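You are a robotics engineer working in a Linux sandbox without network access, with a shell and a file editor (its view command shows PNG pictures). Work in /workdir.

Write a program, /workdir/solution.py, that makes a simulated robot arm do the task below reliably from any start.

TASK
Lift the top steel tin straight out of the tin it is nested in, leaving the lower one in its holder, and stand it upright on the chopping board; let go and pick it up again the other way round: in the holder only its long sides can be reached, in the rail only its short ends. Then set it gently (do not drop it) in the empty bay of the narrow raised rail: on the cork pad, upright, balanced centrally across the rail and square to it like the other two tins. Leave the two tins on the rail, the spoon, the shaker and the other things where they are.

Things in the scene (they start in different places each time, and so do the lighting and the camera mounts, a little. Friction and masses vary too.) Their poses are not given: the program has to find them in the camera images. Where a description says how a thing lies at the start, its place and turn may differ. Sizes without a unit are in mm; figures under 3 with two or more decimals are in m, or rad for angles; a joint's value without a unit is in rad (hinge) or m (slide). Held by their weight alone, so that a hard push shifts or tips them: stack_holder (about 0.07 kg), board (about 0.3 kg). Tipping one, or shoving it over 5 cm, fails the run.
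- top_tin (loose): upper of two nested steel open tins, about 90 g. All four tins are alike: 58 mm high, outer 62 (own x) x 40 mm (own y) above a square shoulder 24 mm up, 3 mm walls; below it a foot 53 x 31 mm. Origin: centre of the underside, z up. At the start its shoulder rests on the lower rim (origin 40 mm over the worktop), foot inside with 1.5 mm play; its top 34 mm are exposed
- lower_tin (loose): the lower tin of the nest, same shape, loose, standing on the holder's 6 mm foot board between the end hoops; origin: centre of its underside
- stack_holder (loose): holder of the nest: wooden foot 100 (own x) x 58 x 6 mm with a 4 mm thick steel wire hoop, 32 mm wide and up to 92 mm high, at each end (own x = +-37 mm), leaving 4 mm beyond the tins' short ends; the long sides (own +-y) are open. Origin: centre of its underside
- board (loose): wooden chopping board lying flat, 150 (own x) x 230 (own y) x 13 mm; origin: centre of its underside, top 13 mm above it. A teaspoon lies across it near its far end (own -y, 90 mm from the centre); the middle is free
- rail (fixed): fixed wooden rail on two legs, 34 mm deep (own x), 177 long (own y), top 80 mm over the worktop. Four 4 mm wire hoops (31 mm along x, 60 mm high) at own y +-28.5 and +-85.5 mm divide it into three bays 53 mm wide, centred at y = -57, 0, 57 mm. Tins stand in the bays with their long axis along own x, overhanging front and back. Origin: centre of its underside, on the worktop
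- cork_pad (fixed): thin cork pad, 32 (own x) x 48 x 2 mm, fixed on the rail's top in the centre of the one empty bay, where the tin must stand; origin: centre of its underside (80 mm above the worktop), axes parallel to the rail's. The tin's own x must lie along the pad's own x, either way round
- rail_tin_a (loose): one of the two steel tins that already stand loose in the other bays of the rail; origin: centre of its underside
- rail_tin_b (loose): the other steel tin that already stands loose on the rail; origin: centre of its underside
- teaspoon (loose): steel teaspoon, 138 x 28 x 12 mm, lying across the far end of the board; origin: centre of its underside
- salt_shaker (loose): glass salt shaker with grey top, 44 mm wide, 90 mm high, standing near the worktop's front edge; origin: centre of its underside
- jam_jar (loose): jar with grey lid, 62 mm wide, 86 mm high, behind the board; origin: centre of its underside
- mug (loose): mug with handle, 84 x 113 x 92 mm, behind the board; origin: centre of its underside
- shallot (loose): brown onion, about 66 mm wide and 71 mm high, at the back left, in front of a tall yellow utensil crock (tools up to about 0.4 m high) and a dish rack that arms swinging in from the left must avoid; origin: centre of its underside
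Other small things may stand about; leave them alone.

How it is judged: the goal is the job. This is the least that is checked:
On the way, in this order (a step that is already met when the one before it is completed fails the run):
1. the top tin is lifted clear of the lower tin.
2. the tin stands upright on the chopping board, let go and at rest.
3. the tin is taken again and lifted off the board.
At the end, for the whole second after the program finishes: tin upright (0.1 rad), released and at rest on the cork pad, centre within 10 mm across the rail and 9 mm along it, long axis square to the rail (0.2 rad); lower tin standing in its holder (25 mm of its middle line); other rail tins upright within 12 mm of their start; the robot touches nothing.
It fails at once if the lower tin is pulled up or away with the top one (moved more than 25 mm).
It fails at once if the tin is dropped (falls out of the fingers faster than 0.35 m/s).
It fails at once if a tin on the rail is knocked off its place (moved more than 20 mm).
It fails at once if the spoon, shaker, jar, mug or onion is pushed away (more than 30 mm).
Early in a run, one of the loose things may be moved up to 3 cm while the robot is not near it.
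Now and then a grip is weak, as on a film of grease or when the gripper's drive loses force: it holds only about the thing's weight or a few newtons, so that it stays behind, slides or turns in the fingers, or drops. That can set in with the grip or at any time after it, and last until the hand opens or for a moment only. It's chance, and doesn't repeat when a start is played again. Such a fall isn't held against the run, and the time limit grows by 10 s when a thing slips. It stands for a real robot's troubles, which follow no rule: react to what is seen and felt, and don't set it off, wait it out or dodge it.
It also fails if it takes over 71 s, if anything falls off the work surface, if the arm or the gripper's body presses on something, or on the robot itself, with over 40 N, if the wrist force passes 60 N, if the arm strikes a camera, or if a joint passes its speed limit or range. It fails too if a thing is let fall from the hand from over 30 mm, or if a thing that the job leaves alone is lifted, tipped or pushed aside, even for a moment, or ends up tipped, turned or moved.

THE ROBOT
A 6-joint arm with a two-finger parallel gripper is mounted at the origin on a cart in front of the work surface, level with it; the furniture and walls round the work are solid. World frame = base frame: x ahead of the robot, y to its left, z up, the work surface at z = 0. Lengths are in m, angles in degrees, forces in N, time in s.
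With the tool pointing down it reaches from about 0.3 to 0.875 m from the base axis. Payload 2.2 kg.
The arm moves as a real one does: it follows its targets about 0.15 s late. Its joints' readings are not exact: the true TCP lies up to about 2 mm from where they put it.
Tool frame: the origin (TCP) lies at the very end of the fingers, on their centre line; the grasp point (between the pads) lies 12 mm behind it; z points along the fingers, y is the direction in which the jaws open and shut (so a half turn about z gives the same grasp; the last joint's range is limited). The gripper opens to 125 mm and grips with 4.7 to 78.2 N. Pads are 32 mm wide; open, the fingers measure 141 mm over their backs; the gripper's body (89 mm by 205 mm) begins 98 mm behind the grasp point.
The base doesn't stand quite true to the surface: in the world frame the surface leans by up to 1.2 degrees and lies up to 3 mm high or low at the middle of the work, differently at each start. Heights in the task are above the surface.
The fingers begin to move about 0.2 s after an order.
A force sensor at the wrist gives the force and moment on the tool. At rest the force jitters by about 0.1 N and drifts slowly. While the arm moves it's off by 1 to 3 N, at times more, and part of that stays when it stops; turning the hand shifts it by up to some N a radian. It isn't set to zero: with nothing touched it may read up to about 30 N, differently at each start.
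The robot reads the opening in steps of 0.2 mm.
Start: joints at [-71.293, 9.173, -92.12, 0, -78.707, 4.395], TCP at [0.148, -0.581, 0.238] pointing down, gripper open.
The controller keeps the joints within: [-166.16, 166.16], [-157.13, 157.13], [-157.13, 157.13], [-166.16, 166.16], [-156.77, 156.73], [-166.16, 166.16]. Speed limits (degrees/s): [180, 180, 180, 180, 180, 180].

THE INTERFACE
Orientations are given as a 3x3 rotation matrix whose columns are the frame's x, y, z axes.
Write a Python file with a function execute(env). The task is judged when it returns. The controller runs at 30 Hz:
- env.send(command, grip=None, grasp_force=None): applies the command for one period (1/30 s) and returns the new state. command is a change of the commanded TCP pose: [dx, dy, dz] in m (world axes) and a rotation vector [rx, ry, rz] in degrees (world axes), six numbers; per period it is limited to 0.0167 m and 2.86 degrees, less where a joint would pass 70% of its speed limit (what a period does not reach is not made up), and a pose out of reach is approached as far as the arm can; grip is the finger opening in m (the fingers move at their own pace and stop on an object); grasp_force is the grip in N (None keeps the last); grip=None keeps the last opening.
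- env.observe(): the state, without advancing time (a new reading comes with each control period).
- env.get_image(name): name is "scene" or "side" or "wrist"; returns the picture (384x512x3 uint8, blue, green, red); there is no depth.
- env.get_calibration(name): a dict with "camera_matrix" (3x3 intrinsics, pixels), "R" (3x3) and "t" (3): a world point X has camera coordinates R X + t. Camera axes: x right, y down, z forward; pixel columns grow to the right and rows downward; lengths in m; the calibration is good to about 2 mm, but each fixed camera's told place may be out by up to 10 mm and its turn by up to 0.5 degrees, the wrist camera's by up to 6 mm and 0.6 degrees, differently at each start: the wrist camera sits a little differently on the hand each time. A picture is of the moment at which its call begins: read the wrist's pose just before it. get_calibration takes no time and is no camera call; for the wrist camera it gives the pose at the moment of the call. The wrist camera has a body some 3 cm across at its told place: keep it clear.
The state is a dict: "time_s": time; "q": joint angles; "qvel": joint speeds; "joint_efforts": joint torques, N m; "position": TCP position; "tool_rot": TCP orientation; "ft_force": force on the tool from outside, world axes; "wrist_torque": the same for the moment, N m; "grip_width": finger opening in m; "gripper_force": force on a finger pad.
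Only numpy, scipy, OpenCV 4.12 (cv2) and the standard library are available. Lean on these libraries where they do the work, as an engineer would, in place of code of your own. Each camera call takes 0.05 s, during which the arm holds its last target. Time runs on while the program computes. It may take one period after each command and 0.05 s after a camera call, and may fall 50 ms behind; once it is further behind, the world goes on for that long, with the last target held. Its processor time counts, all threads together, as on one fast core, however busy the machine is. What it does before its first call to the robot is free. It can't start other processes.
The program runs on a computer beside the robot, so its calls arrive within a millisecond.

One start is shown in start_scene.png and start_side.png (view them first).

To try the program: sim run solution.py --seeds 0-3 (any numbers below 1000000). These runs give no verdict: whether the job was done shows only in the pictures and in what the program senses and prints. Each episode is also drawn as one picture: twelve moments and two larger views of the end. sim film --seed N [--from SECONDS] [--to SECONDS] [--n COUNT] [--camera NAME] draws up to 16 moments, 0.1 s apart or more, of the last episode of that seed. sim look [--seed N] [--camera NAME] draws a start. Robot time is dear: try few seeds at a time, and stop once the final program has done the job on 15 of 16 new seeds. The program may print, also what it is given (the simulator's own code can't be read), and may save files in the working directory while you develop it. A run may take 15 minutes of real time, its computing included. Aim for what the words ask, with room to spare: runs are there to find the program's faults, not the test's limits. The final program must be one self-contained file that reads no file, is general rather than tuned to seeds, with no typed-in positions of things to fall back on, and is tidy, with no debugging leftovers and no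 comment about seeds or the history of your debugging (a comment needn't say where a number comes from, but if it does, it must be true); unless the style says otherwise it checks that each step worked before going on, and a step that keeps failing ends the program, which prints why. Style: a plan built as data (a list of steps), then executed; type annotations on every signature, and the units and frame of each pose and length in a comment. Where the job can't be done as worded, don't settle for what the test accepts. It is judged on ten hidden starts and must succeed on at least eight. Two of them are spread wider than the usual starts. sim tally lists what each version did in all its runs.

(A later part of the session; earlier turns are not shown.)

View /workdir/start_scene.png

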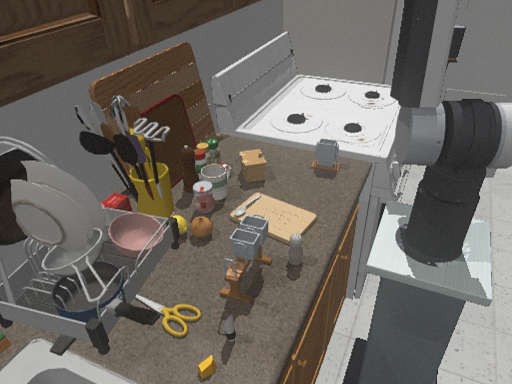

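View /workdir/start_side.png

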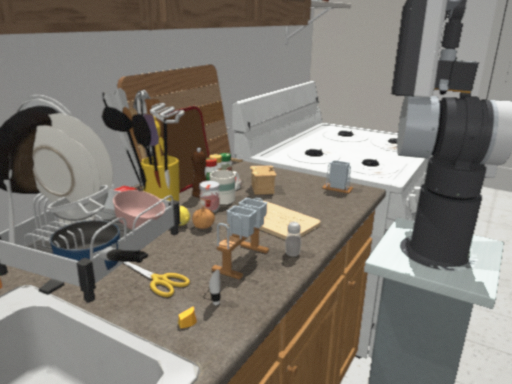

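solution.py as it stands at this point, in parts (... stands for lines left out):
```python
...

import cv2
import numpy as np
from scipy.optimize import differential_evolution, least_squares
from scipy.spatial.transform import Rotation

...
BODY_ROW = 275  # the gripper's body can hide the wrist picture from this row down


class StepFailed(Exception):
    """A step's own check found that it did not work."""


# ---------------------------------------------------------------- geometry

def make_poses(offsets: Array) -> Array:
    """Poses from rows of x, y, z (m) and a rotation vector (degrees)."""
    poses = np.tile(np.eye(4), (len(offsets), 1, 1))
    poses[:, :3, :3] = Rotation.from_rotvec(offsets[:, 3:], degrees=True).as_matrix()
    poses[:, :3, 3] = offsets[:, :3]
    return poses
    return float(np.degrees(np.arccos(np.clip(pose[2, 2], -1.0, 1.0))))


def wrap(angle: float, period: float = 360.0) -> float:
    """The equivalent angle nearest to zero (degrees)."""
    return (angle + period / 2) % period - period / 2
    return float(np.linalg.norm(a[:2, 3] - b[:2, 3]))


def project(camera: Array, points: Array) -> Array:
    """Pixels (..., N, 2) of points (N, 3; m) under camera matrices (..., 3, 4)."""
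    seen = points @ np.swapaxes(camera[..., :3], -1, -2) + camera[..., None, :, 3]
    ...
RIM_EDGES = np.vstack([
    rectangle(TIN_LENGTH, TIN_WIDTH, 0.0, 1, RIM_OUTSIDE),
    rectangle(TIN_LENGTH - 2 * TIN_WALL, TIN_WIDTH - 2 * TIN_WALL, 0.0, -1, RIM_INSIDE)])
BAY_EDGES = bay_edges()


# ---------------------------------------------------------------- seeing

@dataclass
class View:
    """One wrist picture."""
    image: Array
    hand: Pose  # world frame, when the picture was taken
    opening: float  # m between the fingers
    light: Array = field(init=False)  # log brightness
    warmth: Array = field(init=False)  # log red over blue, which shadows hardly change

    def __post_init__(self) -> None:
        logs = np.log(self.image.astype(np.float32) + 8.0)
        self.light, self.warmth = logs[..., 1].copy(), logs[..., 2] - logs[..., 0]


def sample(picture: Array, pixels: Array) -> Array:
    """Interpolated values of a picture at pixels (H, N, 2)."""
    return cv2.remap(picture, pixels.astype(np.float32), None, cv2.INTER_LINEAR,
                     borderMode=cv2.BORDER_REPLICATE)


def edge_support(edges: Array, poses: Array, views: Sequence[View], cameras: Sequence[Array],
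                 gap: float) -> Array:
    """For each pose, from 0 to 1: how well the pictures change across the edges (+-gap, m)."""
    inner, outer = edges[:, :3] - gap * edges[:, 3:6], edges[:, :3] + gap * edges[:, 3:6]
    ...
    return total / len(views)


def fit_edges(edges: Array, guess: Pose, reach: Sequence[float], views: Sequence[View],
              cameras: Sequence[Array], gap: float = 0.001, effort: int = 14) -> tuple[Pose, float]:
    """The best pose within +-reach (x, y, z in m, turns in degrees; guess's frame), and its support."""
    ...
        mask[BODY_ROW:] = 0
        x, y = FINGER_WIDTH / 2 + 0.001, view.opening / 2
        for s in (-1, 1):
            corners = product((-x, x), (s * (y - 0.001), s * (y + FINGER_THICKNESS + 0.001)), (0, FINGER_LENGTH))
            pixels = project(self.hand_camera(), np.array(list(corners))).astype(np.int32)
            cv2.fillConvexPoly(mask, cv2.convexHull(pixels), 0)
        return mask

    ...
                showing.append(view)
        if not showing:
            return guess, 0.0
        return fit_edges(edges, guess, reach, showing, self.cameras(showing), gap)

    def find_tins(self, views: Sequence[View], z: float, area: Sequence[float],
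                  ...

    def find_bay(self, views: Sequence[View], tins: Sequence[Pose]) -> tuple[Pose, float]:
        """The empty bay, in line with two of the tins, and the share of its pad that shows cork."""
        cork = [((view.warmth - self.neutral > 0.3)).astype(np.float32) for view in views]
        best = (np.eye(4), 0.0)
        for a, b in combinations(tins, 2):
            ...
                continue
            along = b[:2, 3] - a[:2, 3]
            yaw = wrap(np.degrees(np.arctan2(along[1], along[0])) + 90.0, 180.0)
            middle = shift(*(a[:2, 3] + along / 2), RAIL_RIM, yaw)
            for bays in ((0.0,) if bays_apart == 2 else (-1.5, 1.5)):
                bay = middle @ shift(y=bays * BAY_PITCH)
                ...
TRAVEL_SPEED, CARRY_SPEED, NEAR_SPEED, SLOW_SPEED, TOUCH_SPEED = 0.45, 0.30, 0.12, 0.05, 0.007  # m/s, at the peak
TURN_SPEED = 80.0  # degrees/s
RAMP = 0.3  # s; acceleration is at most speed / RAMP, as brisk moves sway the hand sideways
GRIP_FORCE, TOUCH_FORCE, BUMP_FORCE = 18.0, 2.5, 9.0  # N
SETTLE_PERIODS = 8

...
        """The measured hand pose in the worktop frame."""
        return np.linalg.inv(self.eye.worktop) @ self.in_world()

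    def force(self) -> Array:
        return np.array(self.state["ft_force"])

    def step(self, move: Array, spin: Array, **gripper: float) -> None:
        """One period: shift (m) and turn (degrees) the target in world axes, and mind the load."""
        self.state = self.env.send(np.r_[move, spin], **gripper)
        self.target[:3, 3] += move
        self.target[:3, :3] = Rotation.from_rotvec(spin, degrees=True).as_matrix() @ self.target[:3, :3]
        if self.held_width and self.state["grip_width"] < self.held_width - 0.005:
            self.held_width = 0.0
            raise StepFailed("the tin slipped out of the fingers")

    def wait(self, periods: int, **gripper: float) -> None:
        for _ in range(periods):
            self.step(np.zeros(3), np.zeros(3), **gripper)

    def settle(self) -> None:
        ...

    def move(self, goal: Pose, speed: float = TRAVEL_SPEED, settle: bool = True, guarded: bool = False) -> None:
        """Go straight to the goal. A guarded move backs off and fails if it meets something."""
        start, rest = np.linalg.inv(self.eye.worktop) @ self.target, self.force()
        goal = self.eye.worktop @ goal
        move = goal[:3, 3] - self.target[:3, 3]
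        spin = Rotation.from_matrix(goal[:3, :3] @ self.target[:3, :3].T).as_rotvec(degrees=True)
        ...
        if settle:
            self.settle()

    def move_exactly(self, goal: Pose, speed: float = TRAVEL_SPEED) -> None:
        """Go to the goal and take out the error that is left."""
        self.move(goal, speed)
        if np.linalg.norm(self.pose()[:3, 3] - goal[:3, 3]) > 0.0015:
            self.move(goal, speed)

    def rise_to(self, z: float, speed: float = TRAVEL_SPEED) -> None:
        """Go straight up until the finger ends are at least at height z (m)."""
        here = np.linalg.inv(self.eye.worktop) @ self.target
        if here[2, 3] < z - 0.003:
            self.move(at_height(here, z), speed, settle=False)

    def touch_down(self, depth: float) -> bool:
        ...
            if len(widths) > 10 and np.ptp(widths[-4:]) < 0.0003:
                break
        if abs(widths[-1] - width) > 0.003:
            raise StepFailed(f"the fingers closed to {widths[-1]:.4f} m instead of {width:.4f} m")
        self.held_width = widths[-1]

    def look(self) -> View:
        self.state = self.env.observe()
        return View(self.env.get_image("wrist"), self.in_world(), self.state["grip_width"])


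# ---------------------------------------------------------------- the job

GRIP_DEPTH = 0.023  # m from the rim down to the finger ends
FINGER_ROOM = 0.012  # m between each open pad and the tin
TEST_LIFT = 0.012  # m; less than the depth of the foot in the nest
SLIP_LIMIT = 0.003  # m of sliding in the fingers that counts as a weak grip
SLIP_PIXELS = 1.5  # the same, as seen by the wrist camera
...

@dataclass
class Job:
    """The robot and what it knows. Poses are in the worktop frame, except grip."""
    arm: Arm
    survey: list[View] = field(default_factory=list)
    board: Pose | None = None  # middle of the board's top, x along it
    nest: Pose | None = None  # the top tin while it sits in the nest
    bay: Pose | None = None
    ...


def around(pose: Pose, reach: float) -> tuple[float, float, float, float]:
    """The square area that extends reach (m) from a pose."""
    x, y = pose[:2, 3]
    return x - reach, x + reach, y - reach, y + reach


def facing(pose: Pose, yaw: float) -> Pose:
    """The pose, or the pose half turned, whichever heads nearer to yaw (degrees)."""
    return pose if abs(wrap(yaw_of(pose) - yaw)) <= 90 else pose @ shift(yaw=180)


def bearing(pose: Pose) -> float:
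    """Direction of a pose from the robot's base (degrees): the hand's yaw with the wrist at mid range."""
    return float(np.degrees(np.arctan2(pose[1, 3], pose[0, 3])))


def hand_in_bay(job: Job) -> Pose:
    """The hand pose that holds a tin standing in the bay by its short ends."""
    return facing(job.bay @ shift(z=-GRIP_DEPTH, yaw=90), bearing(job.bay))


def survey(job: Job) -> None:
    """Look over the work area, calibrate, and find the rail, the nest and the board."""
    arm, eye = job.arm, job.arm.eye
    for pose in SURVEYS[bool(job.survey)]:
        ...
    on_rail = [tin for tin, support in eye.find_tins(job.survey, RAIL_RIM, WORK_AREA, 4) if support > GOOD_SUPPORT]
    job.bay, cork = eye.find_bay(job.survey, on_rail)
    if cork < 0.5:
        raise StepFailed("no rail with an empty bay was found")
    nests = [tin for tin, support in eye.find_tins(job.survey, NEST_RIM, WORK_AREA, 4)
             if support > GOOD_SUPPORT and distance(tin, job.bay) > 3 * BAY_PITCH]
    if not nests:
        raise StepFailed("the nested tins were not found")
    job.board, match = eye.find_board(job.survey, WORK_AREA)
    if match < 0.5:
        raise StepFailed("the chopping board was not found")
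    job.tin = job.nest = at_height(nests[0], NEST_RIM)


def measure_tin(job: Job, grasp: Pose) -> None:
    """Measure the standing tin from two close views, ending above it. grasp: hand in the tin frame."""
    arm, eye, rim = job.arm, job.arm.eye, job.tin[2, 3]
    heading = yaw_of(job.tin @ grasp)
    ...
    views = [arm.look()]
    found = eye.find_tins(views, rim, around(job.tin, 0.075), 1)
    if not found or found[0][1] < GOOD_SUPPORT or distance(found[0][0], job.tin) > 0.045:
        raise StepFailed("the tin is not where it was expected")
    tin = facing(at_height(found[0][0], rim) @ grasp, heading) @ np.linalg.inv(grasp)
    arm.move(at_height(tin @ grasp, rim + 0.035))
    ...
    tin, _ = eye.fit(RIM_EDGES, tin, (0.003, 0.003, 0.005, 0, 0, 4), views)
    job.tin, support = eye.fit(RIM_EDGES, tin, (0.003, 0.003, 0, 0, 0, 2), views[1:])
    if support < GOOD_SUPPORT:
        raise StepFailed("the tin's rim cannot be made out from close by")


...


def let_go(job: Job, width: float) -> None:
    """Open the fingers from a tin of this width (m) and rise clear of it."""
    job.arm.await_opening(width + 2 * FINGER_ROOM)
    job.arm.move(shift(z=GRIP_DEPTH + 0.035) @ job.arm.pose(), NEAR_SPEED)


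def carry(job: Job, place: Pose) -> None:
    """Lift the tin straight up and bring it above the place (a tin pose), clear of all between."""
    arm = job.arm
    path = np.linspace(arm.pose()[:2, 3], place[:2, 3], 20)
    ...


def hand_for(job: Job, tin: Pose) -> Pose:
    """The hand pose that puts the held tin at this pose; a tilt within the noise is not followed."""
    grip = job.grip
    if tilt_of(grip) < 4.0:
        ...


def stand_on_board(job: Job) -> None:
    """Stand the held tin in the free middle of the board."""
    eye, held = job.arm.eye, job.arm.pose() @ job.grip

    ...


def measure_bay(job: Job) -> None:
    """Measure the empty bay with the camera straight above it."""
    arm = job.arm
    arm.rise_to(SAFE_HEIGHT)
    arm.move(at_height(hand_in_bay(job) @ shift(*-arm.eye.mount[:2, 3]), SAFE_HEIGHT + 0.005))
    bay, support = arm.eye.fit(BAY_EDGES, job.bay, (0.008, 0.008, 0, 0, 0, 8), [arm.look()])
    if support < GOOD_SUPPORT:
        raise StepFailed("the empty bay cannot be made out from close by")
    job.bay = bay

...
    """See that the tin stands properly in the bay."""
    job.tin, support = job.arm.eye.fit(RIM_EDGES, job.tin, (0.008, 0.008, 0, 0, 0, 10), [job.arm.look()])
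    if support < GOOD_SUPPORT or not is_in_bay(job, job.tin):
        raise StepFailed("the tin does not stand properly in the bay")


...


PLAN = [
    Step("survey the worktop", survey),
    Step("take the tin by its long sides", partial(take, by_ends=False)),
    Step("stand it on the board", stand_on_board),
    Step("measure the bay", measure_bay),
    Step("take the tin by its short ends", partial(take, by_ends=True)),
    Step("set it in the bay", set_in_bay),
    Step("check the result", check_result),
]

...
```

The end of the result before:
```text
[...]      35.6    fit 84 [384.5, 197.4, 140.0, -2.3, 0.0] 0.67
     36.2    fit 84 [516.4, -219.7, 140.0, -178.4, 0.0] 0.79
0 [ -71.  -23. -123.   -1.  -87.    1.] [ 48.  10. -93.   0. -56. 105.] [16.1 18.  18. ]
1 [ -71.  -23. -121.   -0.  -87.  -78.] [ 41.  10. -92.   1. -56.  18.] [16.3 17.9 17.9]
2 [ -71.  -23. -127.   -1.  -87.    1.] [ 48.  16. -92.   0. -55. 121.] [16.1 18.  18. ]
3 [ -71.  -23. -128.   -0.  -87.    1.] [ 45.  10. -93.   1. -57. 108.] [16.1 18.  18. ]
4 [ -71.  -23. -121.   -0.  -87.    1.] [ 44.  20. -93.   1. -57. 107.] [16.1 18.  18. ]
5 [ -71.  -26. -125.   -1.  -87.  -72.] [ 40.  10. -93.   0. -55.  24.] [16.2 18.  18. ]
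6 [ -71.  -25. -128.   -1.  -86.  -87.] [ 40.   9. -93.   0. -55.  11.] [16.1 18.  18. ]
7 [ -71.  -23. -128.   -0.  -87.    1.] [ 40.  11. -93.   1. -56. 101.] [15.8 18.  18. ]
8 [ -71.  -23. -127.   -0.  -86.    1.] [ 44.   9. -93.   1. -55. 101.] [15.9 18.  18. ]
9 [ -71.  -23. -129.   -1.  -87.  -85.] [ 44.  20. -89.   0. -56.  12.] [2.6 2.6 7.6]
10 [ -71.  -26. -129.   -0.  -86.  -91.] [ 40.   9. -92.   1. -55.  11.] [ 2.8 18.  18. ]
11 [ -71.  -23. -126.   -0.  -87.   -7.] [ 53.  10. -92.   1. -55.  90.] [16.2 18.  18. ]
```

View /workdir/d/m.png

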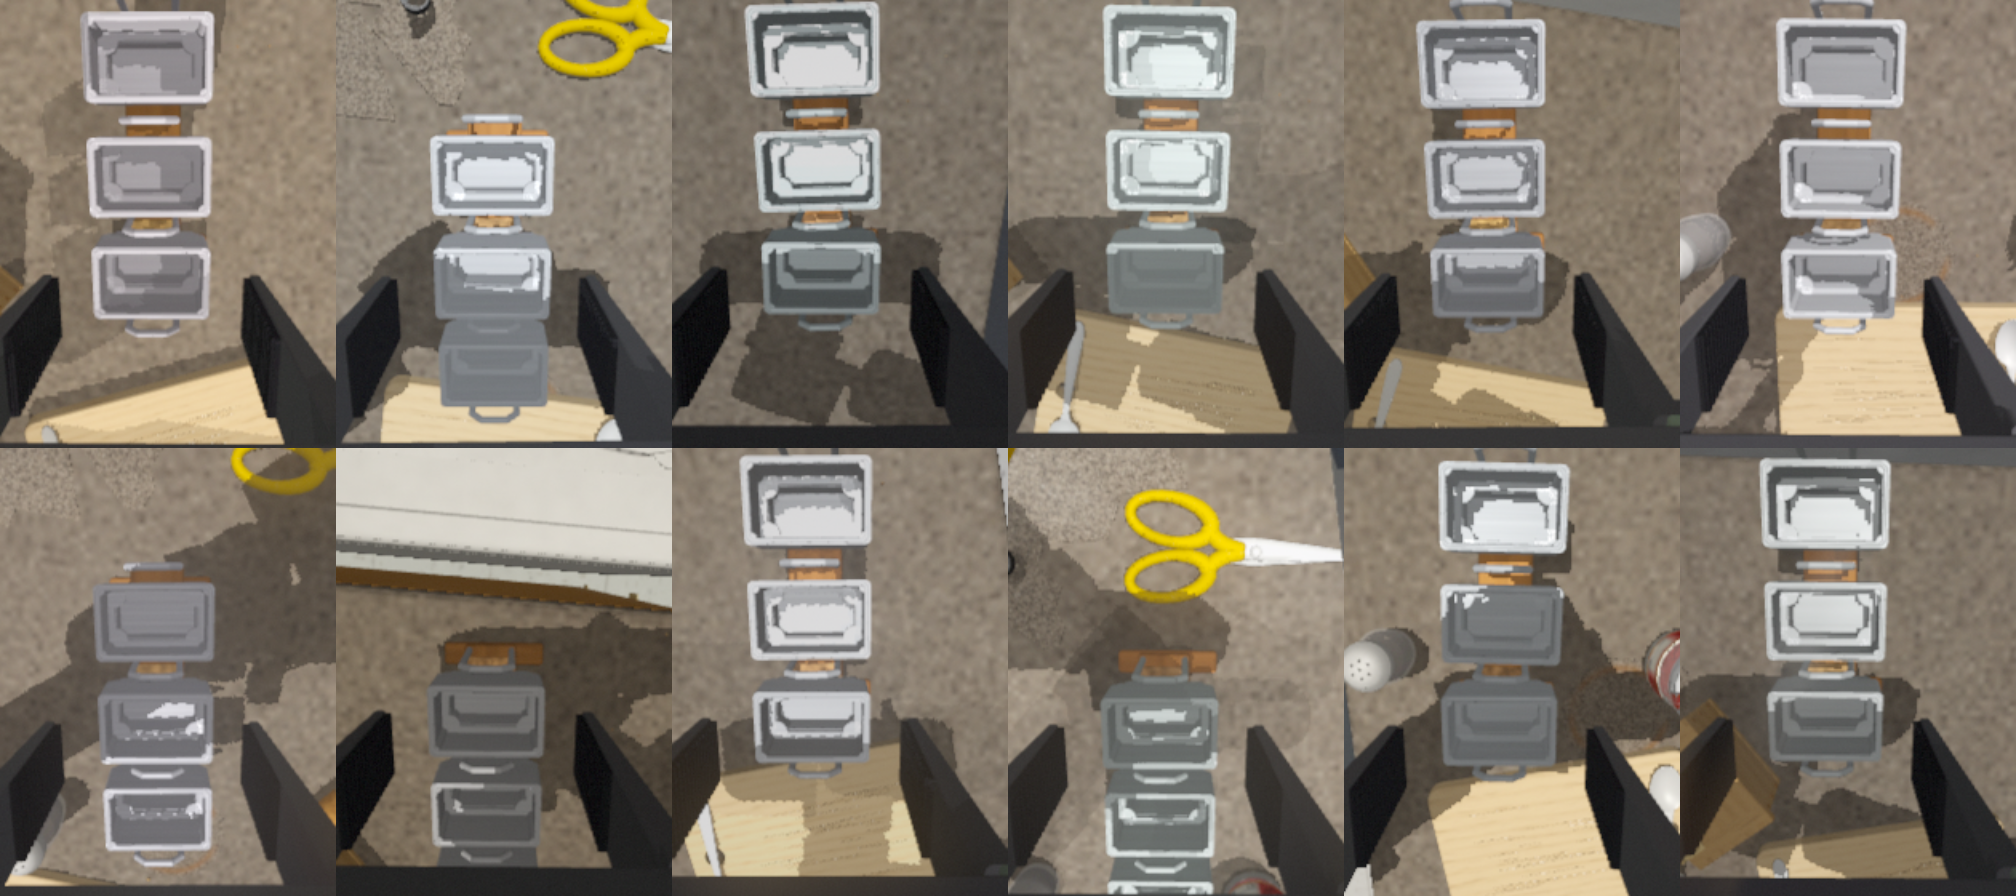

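```bash
cd /workdir; python3 - <<'E'
import pickle,numpy as np
v,log,*_=pickle.load(open(f'd/r10.pkl','rb'))
for s in log:
    if 0<s['gripper_force']<15: print(round(s['time_s'],2),s['position'].round(4),round(s['gripper_force'],1),s['grip_width'])
E
awk '/^seed 18/,/saved/' o1.txt | grep -E "fit|touch|closed"; grep -E "fit 84 \[-?[0-9]\.[0-9], " o1.txt | tr -d '[],' | awk '{print $4,$6,$8}' | paste - - - - - - - - - - | column -t
```

```text
26.17 [0.4209 0.0401 0.0451] 5.7 0.062055
26.2 [0.4209 0.0401 0.0451] 3.4 0.062055
26.23 [0.4209 0.0401 0.0451] 3.0 0.062055
26.27 [0.4209 0.0401 0.0451] 2.9 0.062055
26.3 [0.4209 0.0401 0.045 ] 2.8 0.062055
26.33 [0.4208 0.04   0.0451] 2.8 0.062055
26.37 [0.4206 0.04   0.0453] 2.8 0.062055
26.4 [0.4202 0.0399 0.0458] 2.8 0.062055
26.43 [0.4199 0.0399 0.0463] 2.8 0.062055
26.47 [0.4196 0.0398 0.0469] 2.8 0.062055
      7.1    fit 84 [419.8, -168.8, 100.3, -15.8, 0.0] 0.72
      7.9    fit 84 [419.6, -168.6, 99.3, -15.6, 0.0] 0.67
      7.9    fit 84 [419.8, -168.6, 99.3, -15.9, 0.0] 0.63
      9.9   closed 0.04 18.0 [420.3, -168.9, 76.2, -16.0, 0.0]
     10.0    fit 84 [-0.5, -0.1, 22.9, 0.0, 0.0] 0.68
     11.0    fit 84 [-0.5, -0.1, 22.7, 0.0, 0.2] 0.72
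     12.7    fit 84 [-0.3, -0.1, 23.2, 0.0, 0.3] 0.74
     14.2    fit 84 [-0.5, -0.1, 22.9, 0.0, 0.6] 0.7
     16.1    fit 84 [-0.5, -0.1, 22.8, 0.0, 0.2] 0.71
     18.0   touch True [422.6, 40.9, 49.1, 6.0, 0.0]
     21.9    fit 80 [385.0, 197.1, 140.0, -2.3, 0.0] 0.71
     23.1    fit 84 [422.2, 40.1, 73.5, 6.4, 0.0] 0.74
     24.0    fit 84 [422.2, 40.2, 71.5, 6.4, 0.0] 0.7
     24.0    fit 84 [422.2, 40.3, 71.5, 6.0, 0.0] 0.68
     26.1   closed 0.0619 18.0 [421.8, 40.2, 47.7, 96.1, 0.1]
     26.1    fit 84 [-0.5, 0.1, 22.1, 0.0, 1.1] 0.72
     27.1    fit 84 [-0.6, 0.1, 19.7, 0.0, 1.0] 0.71
     29.0    fit 84 [-0.4, 0.1, 20.2, 0.0, 1.4] 0.7
     30.3    fit 84 [-0.4, 0.0, 20.0, 0.0, 0.8] 0.71
     31.8    fit 84 [-0.7, 0.0, 19.5, 0.0, 1.3] 0.71
     34.0   touch True [384.9, 197.7, 118.9, 87.7, 0.0]
     35.6    fit 84 [384.5, 197.4, 140.0, -2.3, 0.0] 0.67
bash: column: command not found
```

```bash
cd /workdir; python3 - <<'E'
s=open('part1.py').read()
s=s.replace("import differential_evolution, least_squares","import differential_evolution, least_squares, minimize")
s=s.replace('''class StepFailed(Exception):
    """A step's own check found that it did not work."""
''','''class StepFailed(Exception):
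    """A step's own check found that it did not work.

    The situation names the plan to go on with; without one the step is tried again.
    """

    def __init__(self, why: str, situation: str | None = None) -> None:
        super().__init__(why)
        self.situation = situation
''')
s=s.replace('''def project(camera''','''def transform(pose: Pose, points: Array) -> Array:
    """Points (N, 3; m) given in a pose's frame, in the frame that the pose is given in."""
    return points @ pose[:3, :3].T + pose[:3, 3]


def grid(xs: Sequence[float], ys: Sequence[float], zs: Sequence[float]) -> Array:
    """All points (m) with these coordinates."""
    return np.array(list(product(xs, ys, zs)))


def project(camera''')
s=s.replace('''            corners = product((-x, x), (s * (y - 0.001), s * (y + FINGER_THICKNESS + 0.001)), (0, FINGER_LENGTH))
            pixels = project(self.hand_camera(), np.array(list(corners))).astype(np.int32)
''','''            corners = grid((-x, x), (s * (y - 0.001), s * (y + FINGER_THICKNESS + 0.001)), (0, FINGER_LENGTH))
            pixels = project(self.hand_camera(), corners).astype(np.int32)
''')
s=s.replace('''BAY_EDGES = bay_edges()
''','''BAY_EDGES = bay_edges()

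# Corners of the tin's upper part and of its foot (m, tin frame).
TIN_BOXES = (
    grid((-TIN_LENGTH / 2, TIN_LENGTH / 2), (-TIN_WIDTH / 2, TIN_WIDTH / 2), (FOOT_HEIGHT - TIN_HEIGHT, 0)),
    grid((-FOOT_LENGTH / 2, FOOT_LENGTH / 2), (-FOOT_WIDTH / 2, FOOT_WIDTH / 2), (-TIN_HEIGHT, 0)))
TIN_MIDDLE = shift(z=-TIN_HEIGHT / 2)  # tin frame
RESTING_TURNS = (turn(), turn(x=90), turn(y=90), turn(x=180))  # upright, on a side, on an end, upside down


def resting_on(tin: Pose, z: float) -> Pose:
    """The tin's pose moved up or down until its lowest corner is at height z (m)."""
    return shift(z=z - transform(tin, np.vstack(TIN_BOXES))[:, 2].min()) @ tin


def silhouette(camera: Array, tin: Pose, shape: tuple[int, int]) -> Array:
    """Mask of the pixels that a tin at this pose covers."""
    mask = np.zeros(shape, np.uint8)
    for corners in TIN_BOXES:
        pixels = np.round(16 * project(camera @ tin, corners)).astype(np.int32)
        cv2.fillConvexPoly(mask, cv2.convexHull(pixels), 1, shift=4)
    return mask
''')
s=s.replace('''views: Sequence[View],
            gap: float = 0.001) -> tuple''','''views: Sequence[View],
            gap: float = 0.001, effort: int = 14) -> tuple''').replace("self.cameras(showing), gap)","self.cameras(showing), gap, effort)")
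s=s.replace('''            middle = shift(*(a[:2''','''            if max(abs(wrap(yaw_of(tin) - yaw, 180.0)) for tin in (a, b)) > 25.0:
                continue
            middle = shift(*(a[:2''')
s=s.replace("cork = [((view.warmth - self.neutral > 0.3)).astype","cork = [(view.warmth - self.neutral > 0.3).astype")
s=s.rstrip('\n')+'''

    def new_steel(self, views: Sequence[View], earlier: Sequence[View]) -> list[Array]:
        """The x, y (m) of up to three low steel things that the earlier views do not show."""
        def least(sources: Sequence[View]) -> Array:
            bare = [self.top_map([view], [1.0 - self.steel(view)], TIN_HEIGHT / 2, WORK_AREA) for view in sources]
            return 1.0 - np.max(bare, axis=0)

        in_sight = self.top_map(views, [np.ones_like(view.light) for view in views], TIN_HEIGHT / 2, WORK_AREA)
        fresh, spots = cv2.GaussianBlur(in_sight * least(views) * (1.0 - least(earlier)), (0, 0), 0.014 / MAP_CELL), []
        for _ in range(3):
            _, peak, _, (u, v) = cv2.minMaxLoc(fresh)
            if peak > 0.45:
                spots.append(np.array([WORK_AREA[0] + u * MAP_CELL, WORK_AREA[2] + v * MAP_CELL]))
            cv2.circle(fresh, (u, v), round(TIN_LENGTH / MAP_CELL), 0.0, -1)
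        return spots

    def fit_fallen(self, views: Sequence[View], spot: Array, floor: float) -> tuple[Pose, float]:
        """The tin near x, y (m) over a floor height (m), however it lies, and its outline's match (to 1)."""
        cameras, shape = self.cameras(views), views[0].light.shape
        votes = [(2.0 * self.steel(view) - 1.0) * self.unhidden(view) for view in views]

        def moved(tin: Pose, values: Array) -> Pose:
            """The tin shifted (x, y in mm), turned and leaned (degrees) and raised (mm) about its middle."""
            x, y, yaw, lean_x, lean_y, z = np.pad(values, (0, 6 - len(values)))
            middle = shift(*(tin @ TIN_MIDDLE)[:3, 3])
            change = make_poses(np.array([[x / 1000, y / 1000, z / 1000, lean_x, lean_y, yaw]]))[0]
            return middle @ change @ np.linalg.inv(middle) @ tin

        def cost(tin: Pose) -> float:
            """Other pixels less steel pixels within the outline."""
            masks = [silhouette(camera, tin, shape) for camera in cameras]
            return -sum(cv2.mean(vote, mask)[0] * cv2.countNonZero(mask) for vote, mask in zip(votes, masks))

        def refined(tin: Pose, freedoms: int) -> Pose:
            simplex = np.vstack([np.zeros(freedoms), 6.0 * np.eye(freedoms)])
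            options = {"initial_simplex": simplex, "xatol": 0.3, "fatol": 10.0, "maxfev": 30 * freedoms}
            return moved(tin, minimize(lambda v: cost(moved(tin, v)), simplex[0], method="Nelder-Mead", options=options).x)

        guesses = []
        for rest in RESTING_TURNS:
            turned = [resting_on(shift(*spot, 0.0, yaw) @ rest @ np.linalg.inv(TIN_MIDDLE), floor) for yaw in range(0, 180, 20)]
            guesses.append(refined(min(turned, key=cost), 3))
            if 45.0 < tilt_of(rest) < 135.0:
                guesses.append(refined(moved(guesses[-1], np.array([0.0, 0.0, 180.0])), 3))
        tin = min((refined(refined(guess, 6), 6) for guess in sorted(guesses, key=cost)[:3]), key=cost)
        match = []
        for vote, camera in zip(votes, cameras):
            inside = silhouette(camera, tin, shape)
            outside = cv2.dilate(inside, np.ones((11, 11), np.uint8)) - inside
            match.append((cv2.mean(vote, inside)[0] - cv2.mean(vote, outside)[0]) / 2)
        return tin, float(np.mean(match))

    def obstructed(self, views: Sequence[View], points: Array) -> Array:
        """For each point (m): whether it is low and no view sees past it to the worktop or board."""
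        free = points[:, 2] > HOOP_TOP + 0.01
        for view, camera in zip(views, self.cameras(views)):
            warmth = cv2.blur(view.warmth, (3, 3)) - self.neutral
            bare = cv2.erode(((warmth > -0.06) & (warmth < 0.3)) * self.unhidden(view), np.ones((5, 5), np.uint8))
            free |= cv2.remap(bare, project(camera, points)[None].astype(np.float32), None, cv2.INTER_NEAREST)[0] > 0
        return ~free

'''
s=s.replace('''def wrap(angle''','''def bearing(pose: Pose) -> float:
    """Direction of a pose from the base (degrees): the hand's yaw with its last joint at mid range."""
    return float(np.degrees(np.arctan2(pose[1, 3], pose[0, 3])))


def wrap(angle''')
open('part1.py','w').write(s)

s=open('part2.py').read()
head=s[:s.index("# ---------------------------------------------------------------- the job")]
head=head.replace("GRIP_FORCE, TOUCH_FORCE, BUMP_FORCE = 18.0, 2.5, 9.0  # N","GRIP_FORCE, FIRM_GRIP_FORCE, TOUCH_FORCE, BUMP_FORCE = 18.0, 40.0, 2.5, 9.0  # N")
head=head.replace('''    def force(self) -> Array:
        return np.array(self.state["ft_force"])
''','''    def aim(self) -> Pose:
        """The commanded hand pose in the worktop frame."""
        return np.linalg.inv(self.eye.worktop) @ self.target

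    def force(self) -> Array:
        """The wrist force (N, world axes); only its changes mean anything."""
        return np.array(self.state["ft_force"])

    def grip_is_weak(self) -> bool:
        """Whether the pads press much less than they were told to."""
        return self.state["gripper_force"] < GRIP_FORCE / 2
''')
head=head.replace('''        self.state = self.env.send(np.r_[move, spin], **gripper)
''','''        if self.held_width and self.grip_is_weak():
            gripper["grasp_force"] = FIRM_GRIP_FORCE
        self.state = self.env.send(np.r_[move, spin], **gripper)
''')
head=head.replace('StepFailed("the tin slipped out of the fingers")','StepFailed("the tin slipped out of the fingers", "lost")')
head=head.replace('''        start, rest = np.linalg.inv(self.eye.worktop) @ self.target, self.force()
''','''        start, rest = self.aim(), self.force()
        twists = [wrap(yaw_of(pose) - bearing(pose)) for pose in (start, goal)]
        if abs(twists[1] - twists[0]) > 150.0:  # the shortest turn could cross the last joint's stop
            halfway = shift(*(start[:3, 3] + goal[:3, 3]) / 2)
            self.move(halfway @ shift(yaw=bearing(halfway) + np.mean(twists)), speed, settle=False)
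''')
head=head.replace('''        """Go to the goal and take out the error that is left."""
        self.move(goal, speed)
        if np.linalg.norm(self.pose()[:3, 3] - goal[:3, 3]) > 0.0015:
            self.move(goal, speed)
''','''        """Take out what is left between the resting hand and the goal, if it matters."""
        if distance(self.pose(), goal) > 0.002 or tilt_of(np.linalg.inv(goal) @ self.pose()) > 2.0:
            self.move(goal, NEAR_SPEED)
''').replace("def move_exactly(self, goal: Pose, speed: float = TRAVEL_SPEED)","def correct(self, goal: Pose)")
head=head.replace('''        here = np.linalg.inv(self.eye.worktop) @ self.target
        if here[2, 3] < z - 0.003:
            self.move(at_height(here, z), speed, settle=False)''','''        if self.aim()[2, 3] < z - 0.003:
            self.move(at_height(self.aim(), z), speed, settle=False)''')
head=head.replace('''    def wait(self, periods: int, **gripper: float) -> None:
''','''    def wait(self, periods: int, **gripper: float) -> None:
        """Hold the target for some periods."""
''').replace('''    def look(self) -> View:
''','''    def look(self) -> View:
        """Take a wrist picture."""
''')
head=head.replace('''            raise StepFailed(f"the fingers closed to {widths[-1]:.4f} m instead of {width:.4f} m")''','''            raise StepFailed(f"the fingers closed to {widths[-1]:.4f} m instead of {width:.4f} m", "lost")''')
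open('part2.py','w').write(head)
E
cat > part3.py <<'E'
# ---------------------------------------------------------------- the steps

GRIP_DEPTH = 0.023  # m from the rim down to the finger ends
FINGER_ROOM = 0.012  # m between each open pad and the tin
TEST_LIFT = 0.012  # m; less than the depth of the foot in the nest
SLIP_LIMIT = 0.003  # m of sliding in the fingers that counts as a weak grip
CREEP = 0.005  # m above the expected surface at which a tin is slowed to a creep
SAFE_HEIGHT = HOOP_TOP + 0.035  # m; finger ends above everything in the work area
GOOD_SUPPORT = 0.45  # least edge support at which a thing counts as seen
PAD_MIDDLE = shift(z=0.012)  # the grasp point, hand frame

# Heights of the finger ends (m) at which a carried tin clears the holder and the rail,
# even if it has slid to the very end of the fingers.
LOW_CARRY, RAIL_CARRY = NEST_RIM + TIN_HEIGHT, HOOP_TOP + TIN_HEIGHT + 0.004

# Hand poses from which the work area is surveyed (x, y, z in m, yaw in degrees), and others
# for a second try. Their different yaws are what reveals the camera's mount.
SURVEYS = (
    (shift(0.38, -0.22, 0.30, -30), shift(0.39, 0.02, 0.26, 0), shift(0.39, 0.27, 0.31, 28)),
    (shift(0.43, 0.30, 0.33, 15), shift(0.35, 0.00, 0.33, -5), shift(0.43, -0.26, 0.33, -35)),
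)


@dataclass
class Job:
    """The robot and what it knows. Poses are in the worktop frame, except grip."""
    arm: Arm
    survey: list[View] = field(default_factory=list)
    board: Pose | None = None  # middle of the board's top, x along it
    nest: Pose | None = None  # the top tin while it sits in the nest
    bay: Pose | None = None
    tin: Pose | None = None  # the top tin, where it last rested
    grip: Pose | None = None  # the held tin, hand frame
    searches: int = 0  # searches for the tin that have failed in a row


def around(pose: Pose, reach: float) -> tuple[float, float, float, float]:
    """The square area that extends reach (m) from a pose."""
    x, y = pose[:2, 3]
    return x - reach, x + reach, y - reach, y + reach


def facing(pose: Pose, yaw: float) -> Pose:
    """The pose, or the pose half turned, whichever heads nearer to yaw (degrees)."""
    return pose if abs(wrap(yaw_of(pose) - yaw)) <= 90 else pose @ shift(yaw=180)


def hand_in_bay(job: Job) -> Pose:
    """The hand pose that holds a tin standing in the bay by its short ends."""
    return facing(job.bay @ shift(z=-GRIP_DEPTH, yaw=90), bearing(job.bay))


def hand_for(job: Job, tin: Pose) -> Pose:
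    """The hand pose that puts the held tin at this pose; a tilt within the noise is not followed."""
    grip = job.grip
    if tilt_of(grip) < 4.0:
        grip = shift(*grip[:3, 3], yaw_of(grip))
    return tin @ np.linalg.inv(grip)


def is_in_bay(job: Job, tin: Pose) -> bool:
    """Whether a tin stands well centred in the bay and square to it."""
    error = np.linalg.inv(job.bay) @ tin
    return bool(abs(error[:3, 3]).max() < 0.006 and abs(wrap(yaw_of(error), 180.0)) < 6.0 and tilt_of(error) < 5.0)


def survey(job: Job) -> None:
    """Look over the work area, calibrate, and find the rail, the nest and the board."""
    arm, eye, views = job.arm, job.arm.eye, []
    for pose in SURVEYS[bool(job.survey)]:
        arm.move(pose)
        views.append(arm.look())
    job.survey += views
    eye.calibrate(job.survey)
    on_rail = [tin for tin, support in eye.find_tins(job.survey, RAIL_RIM, WORK_AREA, 4) if support > GOOD_SUPPORT]
    job.bay, cork = eye.find_bay(job.survey, on_rail)
    if cork < 0.5:
        raise StepFailed("no rail with an empty bay was found")
    nests = [tin for tin, support in eye.find_tins(views, NEST_RIM, WORK_AREA, 4)
             if support > GOOD_SUPPORT and distance(tin, job.bay) > 2.5 * BAY_PITCH]
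    if not nests:
        raise StepFailed("the nested tins were not found")
    job.board, match = eye.find_board(views, WORK_AREA)
    if match < 0.5:
        raise StepFailed("the chopping board was not found")
    job.tin = job.nest = at_height(nests[0], NEST_RIM)


def measure_tin(job: Job, grasp: Pose) -> None:
    """Measure the standing tin from two close views, ending above it. grasp: hand in the tin frame."""
    arm, eye, rim = job.arm, job.arm.eye, job.tin[2, 3]
    arm.rise_to(SAFE_HEIGHT)
    arm.move(at_height(job.tin @ grasp @ shift(x=-0.05), SAFE_HEIGHT))
    views = [arm.look()]
    found = [tin for tin, support in eye.find_tins(views, rim, around(job.tin, 0.08), 3)
             if support > GOOD_SUPPORT and distance(tin, job.tin) < 0.045]
    if not found:
        raise StepFailed("the tin is not where it was expected", "lost")
    tin = facing(at_height(found[0], rim), yaw_of(job.tin))
    arm.move(at_height(tin @ grasp, rim + 0.035))
    views.append(arm.look())
    tin, _ = eye.fit(RIM_EDGES, tin, (0.003, 0.003, 0.004, 0, 0, 4), views)
    tin, support = eye.fit(RIM_EDGES, tin, (0.003, 0.003, 0, 0, 0, 2), views[1:])
    if support < GOOD_SUPPORT:
        raise StepFailed("the tin's rim cannot be made out from close by", "lost")
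    job.tin = tin


def measure_grip(job: Job, reach: Sequence[float] = (0, 0, GRIP_DEPTH, 0, 25, 0)) -> bool:
    """See how the tin sits in the fingers, and tell whether its rim was seen.

    reach is as for fit_edges, about the grasp point; by default the tin may have slid and swung.
    """
    tin, edges = np.linalg.inv(PAD_MIDDLE) @ job.grip, RIM_EDGES.copy()
    edges[:, :3], edges[:, 3:6] = transform(tin, edges[:, :3]), edges[:, 3:6] @ tin[:3, :3].T
    pad, support = fit_edges(edges, PAD_MIDDLE, reach, [job.arm.look()], [job.arm.eye.hand_camera()], effort=30)
    if support > GOOD_SUPPORT:
        job.grip = pad @ tin
    return support > GOOD_SUPPORT


def let_go(job: Job, width: float) -> None:
    """Open the fingers from a tin of this width (m) and rise clear of it."""
    job.arm.await_opening(width + 2 * FINGER_ROOM)
    job.arm.move(shift(z=GRIP_DEPTH + 0.035) @ job.arm.pose(), NEAR_SPEED)


def grasp_and_lift(job: Job, hand: Pose, width: float) -> None:
    """From above, grip the tin across this width (m), prove the grip with a small lift, and lift on."""
    arm, standing = job.arm, tilt_of(job.tin) < 45.0
    arm.move(hand @ shift(z=GRIP_DEPTH + 0.008), NEAR_SPEED, settle=False, guarded=not standing)
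    arm.move(hand, NEAR_SPEED, guarded=True)
    try:
        arm.close_on(width)
        job.grip = np.linalg.inv(hand) @ job.tin
        if standing:
            measure_grip(job, (0.004, 0.003, 0, 0, 3, 0))
        seated = job.grip
        arm.move(hand @ shift(z=TEST_LIFT), SLOW_SPEED)
        unseen = standing and not measure_grip(job)
        if unseen or arm.grip_is_weak() or seated[2, 3] - job.grip[2, 3] > SLIP_LIMIT:
            arm.move(hand, SLOW_SPEED)
            raise StepFailed("the grip is weak: the tin does not come along firmly")
        arm.move(hand @ shift(z=FOOT_HEIGHT + 0.006), SLOW_SPEED, settle=False)
    except StepFailed:
        let_go(job, width)
        raise


def take(job: Job, by_ends: bool) -> None:
    """Pick up the standing tin by its short ends or by its long sides."""
    width = TIN_LENGTH if by_ends else TIN_WIDTH
    grasp = shift(z=-GRIP_DEPTH, yaw=90 * by_ends)  # hand in the tin frame
    heading = yaw_of(hand_in_bay(job)) if by_ends else bearing(job.tin)
    hand = facing(job.tin @ grasp, heading)
    if not within_reach(hand):
        hand = facing(hand, bearing(hand))
    job.tin = hand @ np.linalg.inv(grasp)
    job.arm.set_opening(width + 2 * FINGER_ROOM)
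    measure_tin(job, grasp)
    if distance(job.tin, job.nest) < 0.045 and not by_ends:
        job.nest = job.tin
    grasp_and_lift(job, job.tin @ grasp, width)


def carry(job: Job, place: Pose) -> None:
    """Lift the tin straight up and bring it above the place (a tin pose), clear of all between."""
    arm = job.arm
    path = np.linspace(arm.pose()[:2, 3], place[:2, 3], 20)
    near_rail = np.linalg.norm(path - job.bay[:2, 3], axis=1).min() < 2 * BAY_PITCH + TIN_LENGTH
    height = RAIL_CARRY if near_rail else LOW_CARRY
    arm.rise_to(height, CARRY_SPEED)
    arm.move(at_height(hand_for(job, place), height), CARRY_SPEED)


def set_down(job: Job, place: Pose) -> None:
    """Lower the tin from above the place (a tin pose) until it rests, and let go."""
    arm, width, in_view = job.arm, job.arm.held_width, tilt_of(job.grip) < 30.0
    creep = CREEP if in_view else 2 * CREEP
    arm.correct(at_height(hand_for(job, place), arm.pose()[2, 3]))
    arm.move(hand_for(job, shift(z=0.025) @ place), 1.5 * NEAR_SPEED, guarded=True)
    if in_view:
        measure_grip(job)
    arm.move(hand_for(job, shift(z=creep) @ place), SLOW_SPEED, guarded=True)
    if not arm.touch_down(2 * creep):
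        earlier = job.grip  # a weak grip lets the surface push the tin up with hardly any force
        if not (in_view and measure_grip(job) and job.grip[2, 3] - earlier[2, 3] > SLIP_LIMIT / 2):
            raise StepFailed("the tin found nothing to rest on")
    job.tin = place
    let_go(job, width)


def stand_on_board(job: Job) -> None:
    """Stand the held tin in the free middle of the board."""
    arm = job.arm
    heading = yaw_of(arm.pose() @ job.grip)
    spot = shift(x=-0.01, z=TIN_HEIGHT)  # board frame, a little away from the spoon
    carry(job, facing(job.board @ spot, heading))
    board, match = arm.eye.find_board([arm.look()], around(job.board, 0.17))
    if match > 0.3 and 0.012 < distance(board, job.board) < 0.05:
        job.board = board
    measure_grip(job)
    set_down(job, facing(job.board @ spot, heading))


def measure_bay(job: Job) -> None:
    """Measure the empty bay with the camera straight above it."""
    arm = job.arm
    arm.rise_to(SAFE_HEIGHT)
    arm.move(at_height(hand_in_bay(job) @ shift(*-arm.eye.mount[:2, 3]), SAFE_HEIGHT + 0.005))
    bay, support = arm.eye.fit(BAY_EDGES, job.bay, (0.008, 0.008, 0, 0, 0, 8), [arm.look()], effort=25)
    if support < GOOD_SUPPORT:
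        raise StepFailed("the empty bay cannot be made out from close by")
    job.bay = bay


def set_in_bay(job: Job) -> None:
    """Stand the held tin on the cork pad; if that cannot be done safely, ask for a fresh grip."""
    place = facing(job.bay, yaw_of(hand_in_bay(job) @ job.grip))
    carry(job, place)
    if not measure_grip(job) or tilt_of(job.grip) > 12.0:
        raise StepFailed("the tin has turned in the fingers", "held")
    try:
        set_down(job, place)
    except StepFailed as failure:
        raise StepFailed(str(failure), failure.situation or "held") from failure


def check_result(job: Job) -> None:
    """See from just above that the tin stands properly in the bay."""
    tin, support = job.arm.eye.fit(RIM_EDGES, job.tin, (0.008, 0.008, 0, 0, 0, 10), [job.arm.look()])
    if support < GOOD_SUPPORT or not is_in_bay(job, tin):
        raise StepFailed("the tin does not stand properly in the bay", "lost")


# ---------------------------------------------------------------- after a fall

WRIST = shift(z=0.36)  # roughly where the arm's wrist bends, hand frame


def within_reach(hand: Pose) -> bool:
    """Whether the wrist stays off the base and the clutter at the back, and the last joint in range."""
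    wrist = hand @ WRIST
    return bool(np.hypot(*wrist[:2, 3]) > 0.27 and wrist[0, 3] < 0.63
                and abs(wrap(yaw_of(hand) - bearing(wrist))) < 140.0)


def has_room(job: Job, hand: Pose, width: float) -> bool:
    """Whether the gripper, open for this width (m), fits at this pose among the surveyed things."""
    y = width / 2 + FINGER_ROOM + FINGER_THICKNESS
    fingers = grid((-0.016, 0.0, 0.016), (-y, y), np.linspace(0.005, 0.09, 5))
    body = grid((-0.045, 0.0, 0.045), np.linspace(-0.105, 0.105, 9), (FINGER_LENGTH - 0.005, 0.135, 0.165))
    camera = grid((-0.02, 0.02), (-0.02, 0.02), (-0.02,)) + job.arm.eye.mount[:3, 3]
    points = transform(hand, np.vstack([fingers, body, camera]))
    return within_reach(hand) and not job.arm.eye.obstructed(job.survey, points).any()


def floor_under(job: Job, spot: Array) -> float:
    """Height (m) of the board or the worktop at x, y (m)."""
    x, y, _ = abs(transform(np.linalg.inv(job.board), np.r_[spot, 0.0]))
    return BOARD_TOP if x < BOARD_LENGTH / 2 and y < BOARD_WIDTH / 2 else 0.0


def search_views(job: Job) -> list[View]:
    """Three views round the place where the hand is, or of the whole work area if that has failed."""
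    arm = job.arm
    arm.set_opening(FULL_OPENING)
    arm.rise_to(SAFE_HEIGHT)
    here = shift(*arm.aim()[:2, 3], 0.23, yaw_of(arm.aim()))
    nearby = [here @ shift(x, y) for x, y in ((0.0, 0.0), (-0.08, -0.07), (-0.08, 0.07))]
    views = []
    for pose in SURVEYS[job.searches % 2] if job.searches else nearby:
        arm.move(pose)
        views.append(arm.look())
    return views


def find_tin(job: Job) -> str:
    """Find the tin on the worktop or board, in the nest or in the bay, and name the situation."""
    eye, views = job.arm.eye, search_views(job)
    job.searches += 1
    for spot in eye.new_steel(views, job.survey):
        tin, match = eye.fit_fallen(views, spot, floor_under(job, spot))
        if match > 0.7 and distance(tin, job.nest) > TIN_WIDTH:
            job.tin, job.searches = tin, 0
            level = shift(*tin[:2, 3], BOARD_RIM, yaw_of(tin))
            x, y, _ = abs(transform(np.linalg.inv(job.board), tin[:3, 3]))
            on_board = tilt_of(tin) < 6.0 and x < BOARD_LENGTH / 2 - 0.04 and y < BOARD_WIDTH / 2 - 0.03
            if on_board and has_room(job, facing(level @ shift(z=-GRIP_DEPTH, yaw=90), bearing(tin)), TIN_LENGTH):
                job.tin = level
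                return "on the board"
            return "fallen"
    for home, situation in ((job.nest, "in the nest"), (job.bay, "askew in the bay")):
        tin, support = eye.fit(RIM_EDGES, shift(z=0.011) @ home, (0.012, 0.012, 0.016, 15, 15, 12), views, 0.0015, 40)
        tin, support = eye.fit(RIM_EDGES, tin, (0.002, 0.002, 0.003, 4, 4, 3), views)
        if support > GOOD_SUPPORT + 0.1:
            job.tin, job.searches = tin, 0
            if is_in_bay(job, tin):
                return "done"
            if tilt_of(tin) < 5.0:
                job.tin = shift(*tin[:3, 3], yaw_of(tin))
            return situation
    raise StepFailed("the tin was not found")


def fallen_grasps(tin: Pose) -> list[tuple[Pose, float]]:
    """Hand poses and widths (m) for picking up a fallen tin, best first.

    A tin on its side is best taken with the hand leaning towards its opening: leaning the
    hand the other way then stands it up.
    """
    if tilt_of(tin) < 45.0:
        return [(facing(tin @ shift(z=-GRIP_DEPTH, yaw=yaw), bearing(tin)), width)
                for yaw, width in ((0, TIN_WIDTH), (90, TIN_LENGTH))]
    if tilt_of(tin) > 125.0:
        return []
    width = TIN_LENGTH if abs(tin[2, 0]) < abs(tin[2, 1]) else TIN_WIDTH
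    towards_opening = shift(*(tin @ shift(z=-GRIP_DEPTH))[:3, 3], np.degrees(np.arctan2(tin[1, 2], tin[0, 2])))
    return [(towards_opening @ turn(y=lean) @ shift(yaw=yaw), width) for lean in (45, 37, 0) for yaw in (0, 180)]


def pick_up_fallen(job: Job) -> str:
    """Pick up the fallen tin wherever there is room for the gripper, and name the situation."""
    arm = job.arm
    grasps = [(hand, width) for hand, width in fallen_grasps(job.tin) if has_room(job, hand, width)]
    if not grasps:
        raise StepFailed("the fallen tin lies where, or in a way that, it cannot be gripped", "lost")
    hand, width = grasps[0]
    above = hand @ shift(z=0.06)
    arm.set_opening(width + 2 * FINGER_ROOM)
    arm.rise_to(SAFE_HEIGHT)
    arm.move(at_height(above, SAFE_HEIGHT))
    arm.move(above, CARRY_SPEED)
    grasp_and_lift(job, hand, width)
    return "held" if tilt_of(job.tin) < 45.0 else "held sideways"


def right_on_board(job: Job) -> str:
    """Stand the tin up on the board by leaning the hand, or else lay it where that can be done."""
    arm, held = job.arm, job.arm.pose() @ job.grip
    headings = [shift(*(job.board @ shift(x, y))[:2, 3], 0.0, yaw)
                for x, y in ((-0.01, 0.0), (-0.01, 0.03), (-0.01, -0.03)) for yaw in range(0, 360, 15)]
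    if tilt_of(job.grip) < 60.0:
        places, situation = [at_height(pose, BOARD_RIM) for pose in headings], "on the board"
    else:
        lying = shift(*-held[:3, 3]) @ held
        places, situation = [resting_on(pose @ lying @ np.linalg.inv(TIN_MIDDLE), BOARD_TOP) for pose in headings], "lost"
        places = [tin for tin in places if any(has_room(job, *grasp) for grasp in fallen_grasps(tin)[:2])]
    places.sort(key=lambda tin: Rotation.from_matrix(held[:3, :3].T @ tin[:3, :3]).magnitude())
    place = next((tin for tin in places if has_room(job, hand_for(job, tin), arm.held_width)), None)
    if place is None:
        raise StepFailed("there is no room on the board to stand the tin up")
    carry(job, place)
    set_down(job, place)
    return situation


# ---------------------------------------------------------------- the plan

@dataclass(frozen=True)
class Step:
    """An action that checks itself. It may return a situation, whose plan then takes over."""
    name: str
    action: Callable[[Job], str | None]


SURVEY = Step("survey the worktop", survey)
TAKE_BY_SIDES = Step("take the tin by its long sides", partial(take, by_ends=False))
STAND_ON_BOARD = Step("stand the tin on the board", stand_on_board)
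MEASURE_BAY = Step("measure the empty bay", measure_bay)
TAKE_BY_ENDS = Step("take the tin by its short ends", partial(take, by_ends=True))
SET_IN_BAY = Step("set the tin in the bay", set_in_bay)
CHECK_RESULT = Step("check the result", check_result)

PLAN = [SURVEY, TAKE_BY_SIDES, STAND_ON_BOARD, MEASURE_BAY, TAKE_BY_ENDS, SET_IN_BAY, CHECK_RESULT]

# What is left to do in each situation that a mishap can lead to.
RECOVERY = {
    "lost": [Step("find the tin", find_tin)],
    "fallen": [Step("pick up the fallen tin", pick_up_fallen)],
    "held sideways": [Step("right the tin on the board", right_on_board)],
    "in the nest": PLAN[PLAN.index(TAKE_BY_SIDES):],
    "held": PLAN[PLAN.index(STAND_ON_BOARD):],
    "on the board": PLAN[PLAN.index(MEASURE_BAY):],
    "askew in the bay": PLAN[PLAN.index(TAKE_BY_ENDS):],
    "done": [],
}
MAX_FAILURES = 3  # of any one step


def execute(env: Any) -> None:
    """Work through the plan, changing to a recovery plan when a step calls for one."""
    cv2.setNumThreads(1)
    job, steps, failures = Job(Arm(env)), list(PLAN), Counter()
    while steps:
        step = steps[0]
        try:
            situation, steps = step.action(job), steps[1:]
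        except StepFailed as failure:
            failures[step.name] += 1
            print(f"Could not {step.name}: {failure}.")
            if failures[step.name] == MAX_FAILURES:
                print(f"Giving up: that step has failed {MAX_FAILURES} times.")
                return
            situation = failure.situation
        if situation:
            steps = list(RECOVERY[situation])
    print("The tin stands in the bay.")
E
cat > mk.sh <<'E'
cat part1.py part2.py part3.py > solution.py; cat solution.py dev.py > trial.py
E
cat >> dev.py <<'E'
_wrap(Eye,'new_steel',lambda r,*x:_p('  new steel',np.round(r,3).tolist()))
_wrap(Eye,'fit_fallen',lambda r,*x:_p('  fallen',_f(r[0]),r[0][:3,2].round(2),r[0][2,:2].round(2),round(r[1],2)))
_wrap(globals(),'grasp_and_lift',lambda r,j,h,w:_p('  lifted',_f(h),w,j.arm.state['q'].round()))
E
cat > inj.py <<'E'

# drop injection: open the fingers once, DELAY s after the GRIP-th grip has lifted off
_g0=grasp_and_lift; _I={'n':0,'t':None}
def grasp_and_lift(job,h,w):
    _g0(job,h,w); _I['n']+=1
    if _I['n']==GRIP: _I['t']=job.arm.state['time_s']+DELAY; _I['w']=w
_s0=_Env.send
def _send(s,c,**k):
    if _I['t'] and s.log[-1]['time_s']>_I['t']:
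        if 'k' not in _I: _I['k']=0; _p('DROP',s.log[-1]['position'].round(3))
        _I['k']+=1
        k['grip']=_I['w']+.003 if _I['k']<7 else 0.
        if _I['k']==7: _I['t']=None
    return _s0(s,c,**k)
_Env.send=_send
E
cat > drop.sh <<'E'
(cat trial.py; echo "GRIP=$1;DELAY=$2"; cat inj.py) > drop_$1_$2.py; sim run drop_$1_$2.py --seeds $3 | grep -v "fit 84 \[-\?[0-9]\.[0-9], " | cut -c1-170; rm drop_$1_$2.py
E
sh mk.sh; sh drop.sh 1 1.4 30
```

```text
seed 30: ran (23.82 s, 1.79 s of it while the program computed)
  peaks (forces smoothed over 0.04 s; joint_speed as a share of its limit): {'wrist_N': 2.22, 'joint_speed': 0.36}
  printed:
      4.7   cal [85.2, -9.5, 202.1, -90.0, 164.9] [0.0, 0.0, -10.6, 0.0, 1.0]
      4.9   tins [([429.3, -229.0, 137.6, 13.7], 0.85), ([456.5, -339.5, 137.9, 14.0], 0.84), ([291.9, 456.8, 142.6, -88.5], 0.3), ([354.6, -372.0, 136.0, -6.6], 0.26)]
      4.9   bay [442.9, -284.3, 140.0, 13.8, 0.0] 0.99
      5.1   tins [([460.2, 196.6, 97.8, -17.4], 0.81), ([460.3, -344.4, 97.0, 13.3], 0.64), ([424.3, -224.6, 101.9, 16.6], 0.46), ([263.9, 210.9, 100.4, 7.0], 0.29)]
      5.2   board [420.0, -76.0, 13.0, -12.0, 0.0] 0.86
      6.4    fit 84 [460.6, 197.3, 97.6, -17.6, 0.0] 0.86
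      6.4   tins [([460.6, 197.3, 97.6, -17.6], 0.86)]
      7.3    fit 84 [460.6, 197.3, 96.9, -17.6, 0.0] 0.8
      7.3    fit 84 [460.6, 197.3, 96.9, -17.8, 0.0] 0.76
      9.3   closed 0.04 18.0 [460.9, 197.7, 73.8, -17.8, 0.1]
     11.2   lifted [460.6, 197.3, 73.9, -17.8, 0.0] 0.04 [  29.    2. -116.   -1.  -62.   48.]
     12.6 DROP [0.433 0.056 0.152]
    Could not stand the tin on the board: the tin slipped out of the fingers.
     16.3   new steel [[0.382, -0.124], [0.428, -0.268], [0.458, 0.23]]
     16.6   fallen [382.5, -113.7, 6.6, 164.6, 154.2] [ 0.02  0.43 -0.9 ] [0.1  0.42] 0.83
    Could not pick up the fallen tin: the fallen tin lies where, or in a way that, it cannot be gripped.
     19.2   new steel [[0.382, -0.128], [0.444, -0.286], [0.312, -0.368]]
     19.6   fallen [410.0, -132.1, 27.2, 81.6, 92.0] [ 0.99 -0.15 -0.04] [-0.17  0.98] 0.83
    Could not pick up the fallen tin: the fallen tin lies where, or in a way that, it cannot be gripped.
     22.2   new steel [[0.384, -0.13], [0.49, 0.214]]
     22.5   fallen [377.1, -151.9, 34.8, -12.8, 85.3] [-0.23 -0.97  0.08] [0.08 0.99] 0.96
    Could not pick up the fallen tin: the fallen tin lies where, or in a way that, it cannot be gripped.
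    Giving up: that step has failed 3 times.
    saved 12
seed 30 drawn, picture: /workdir/pics/film_19_30.png
1 run
```

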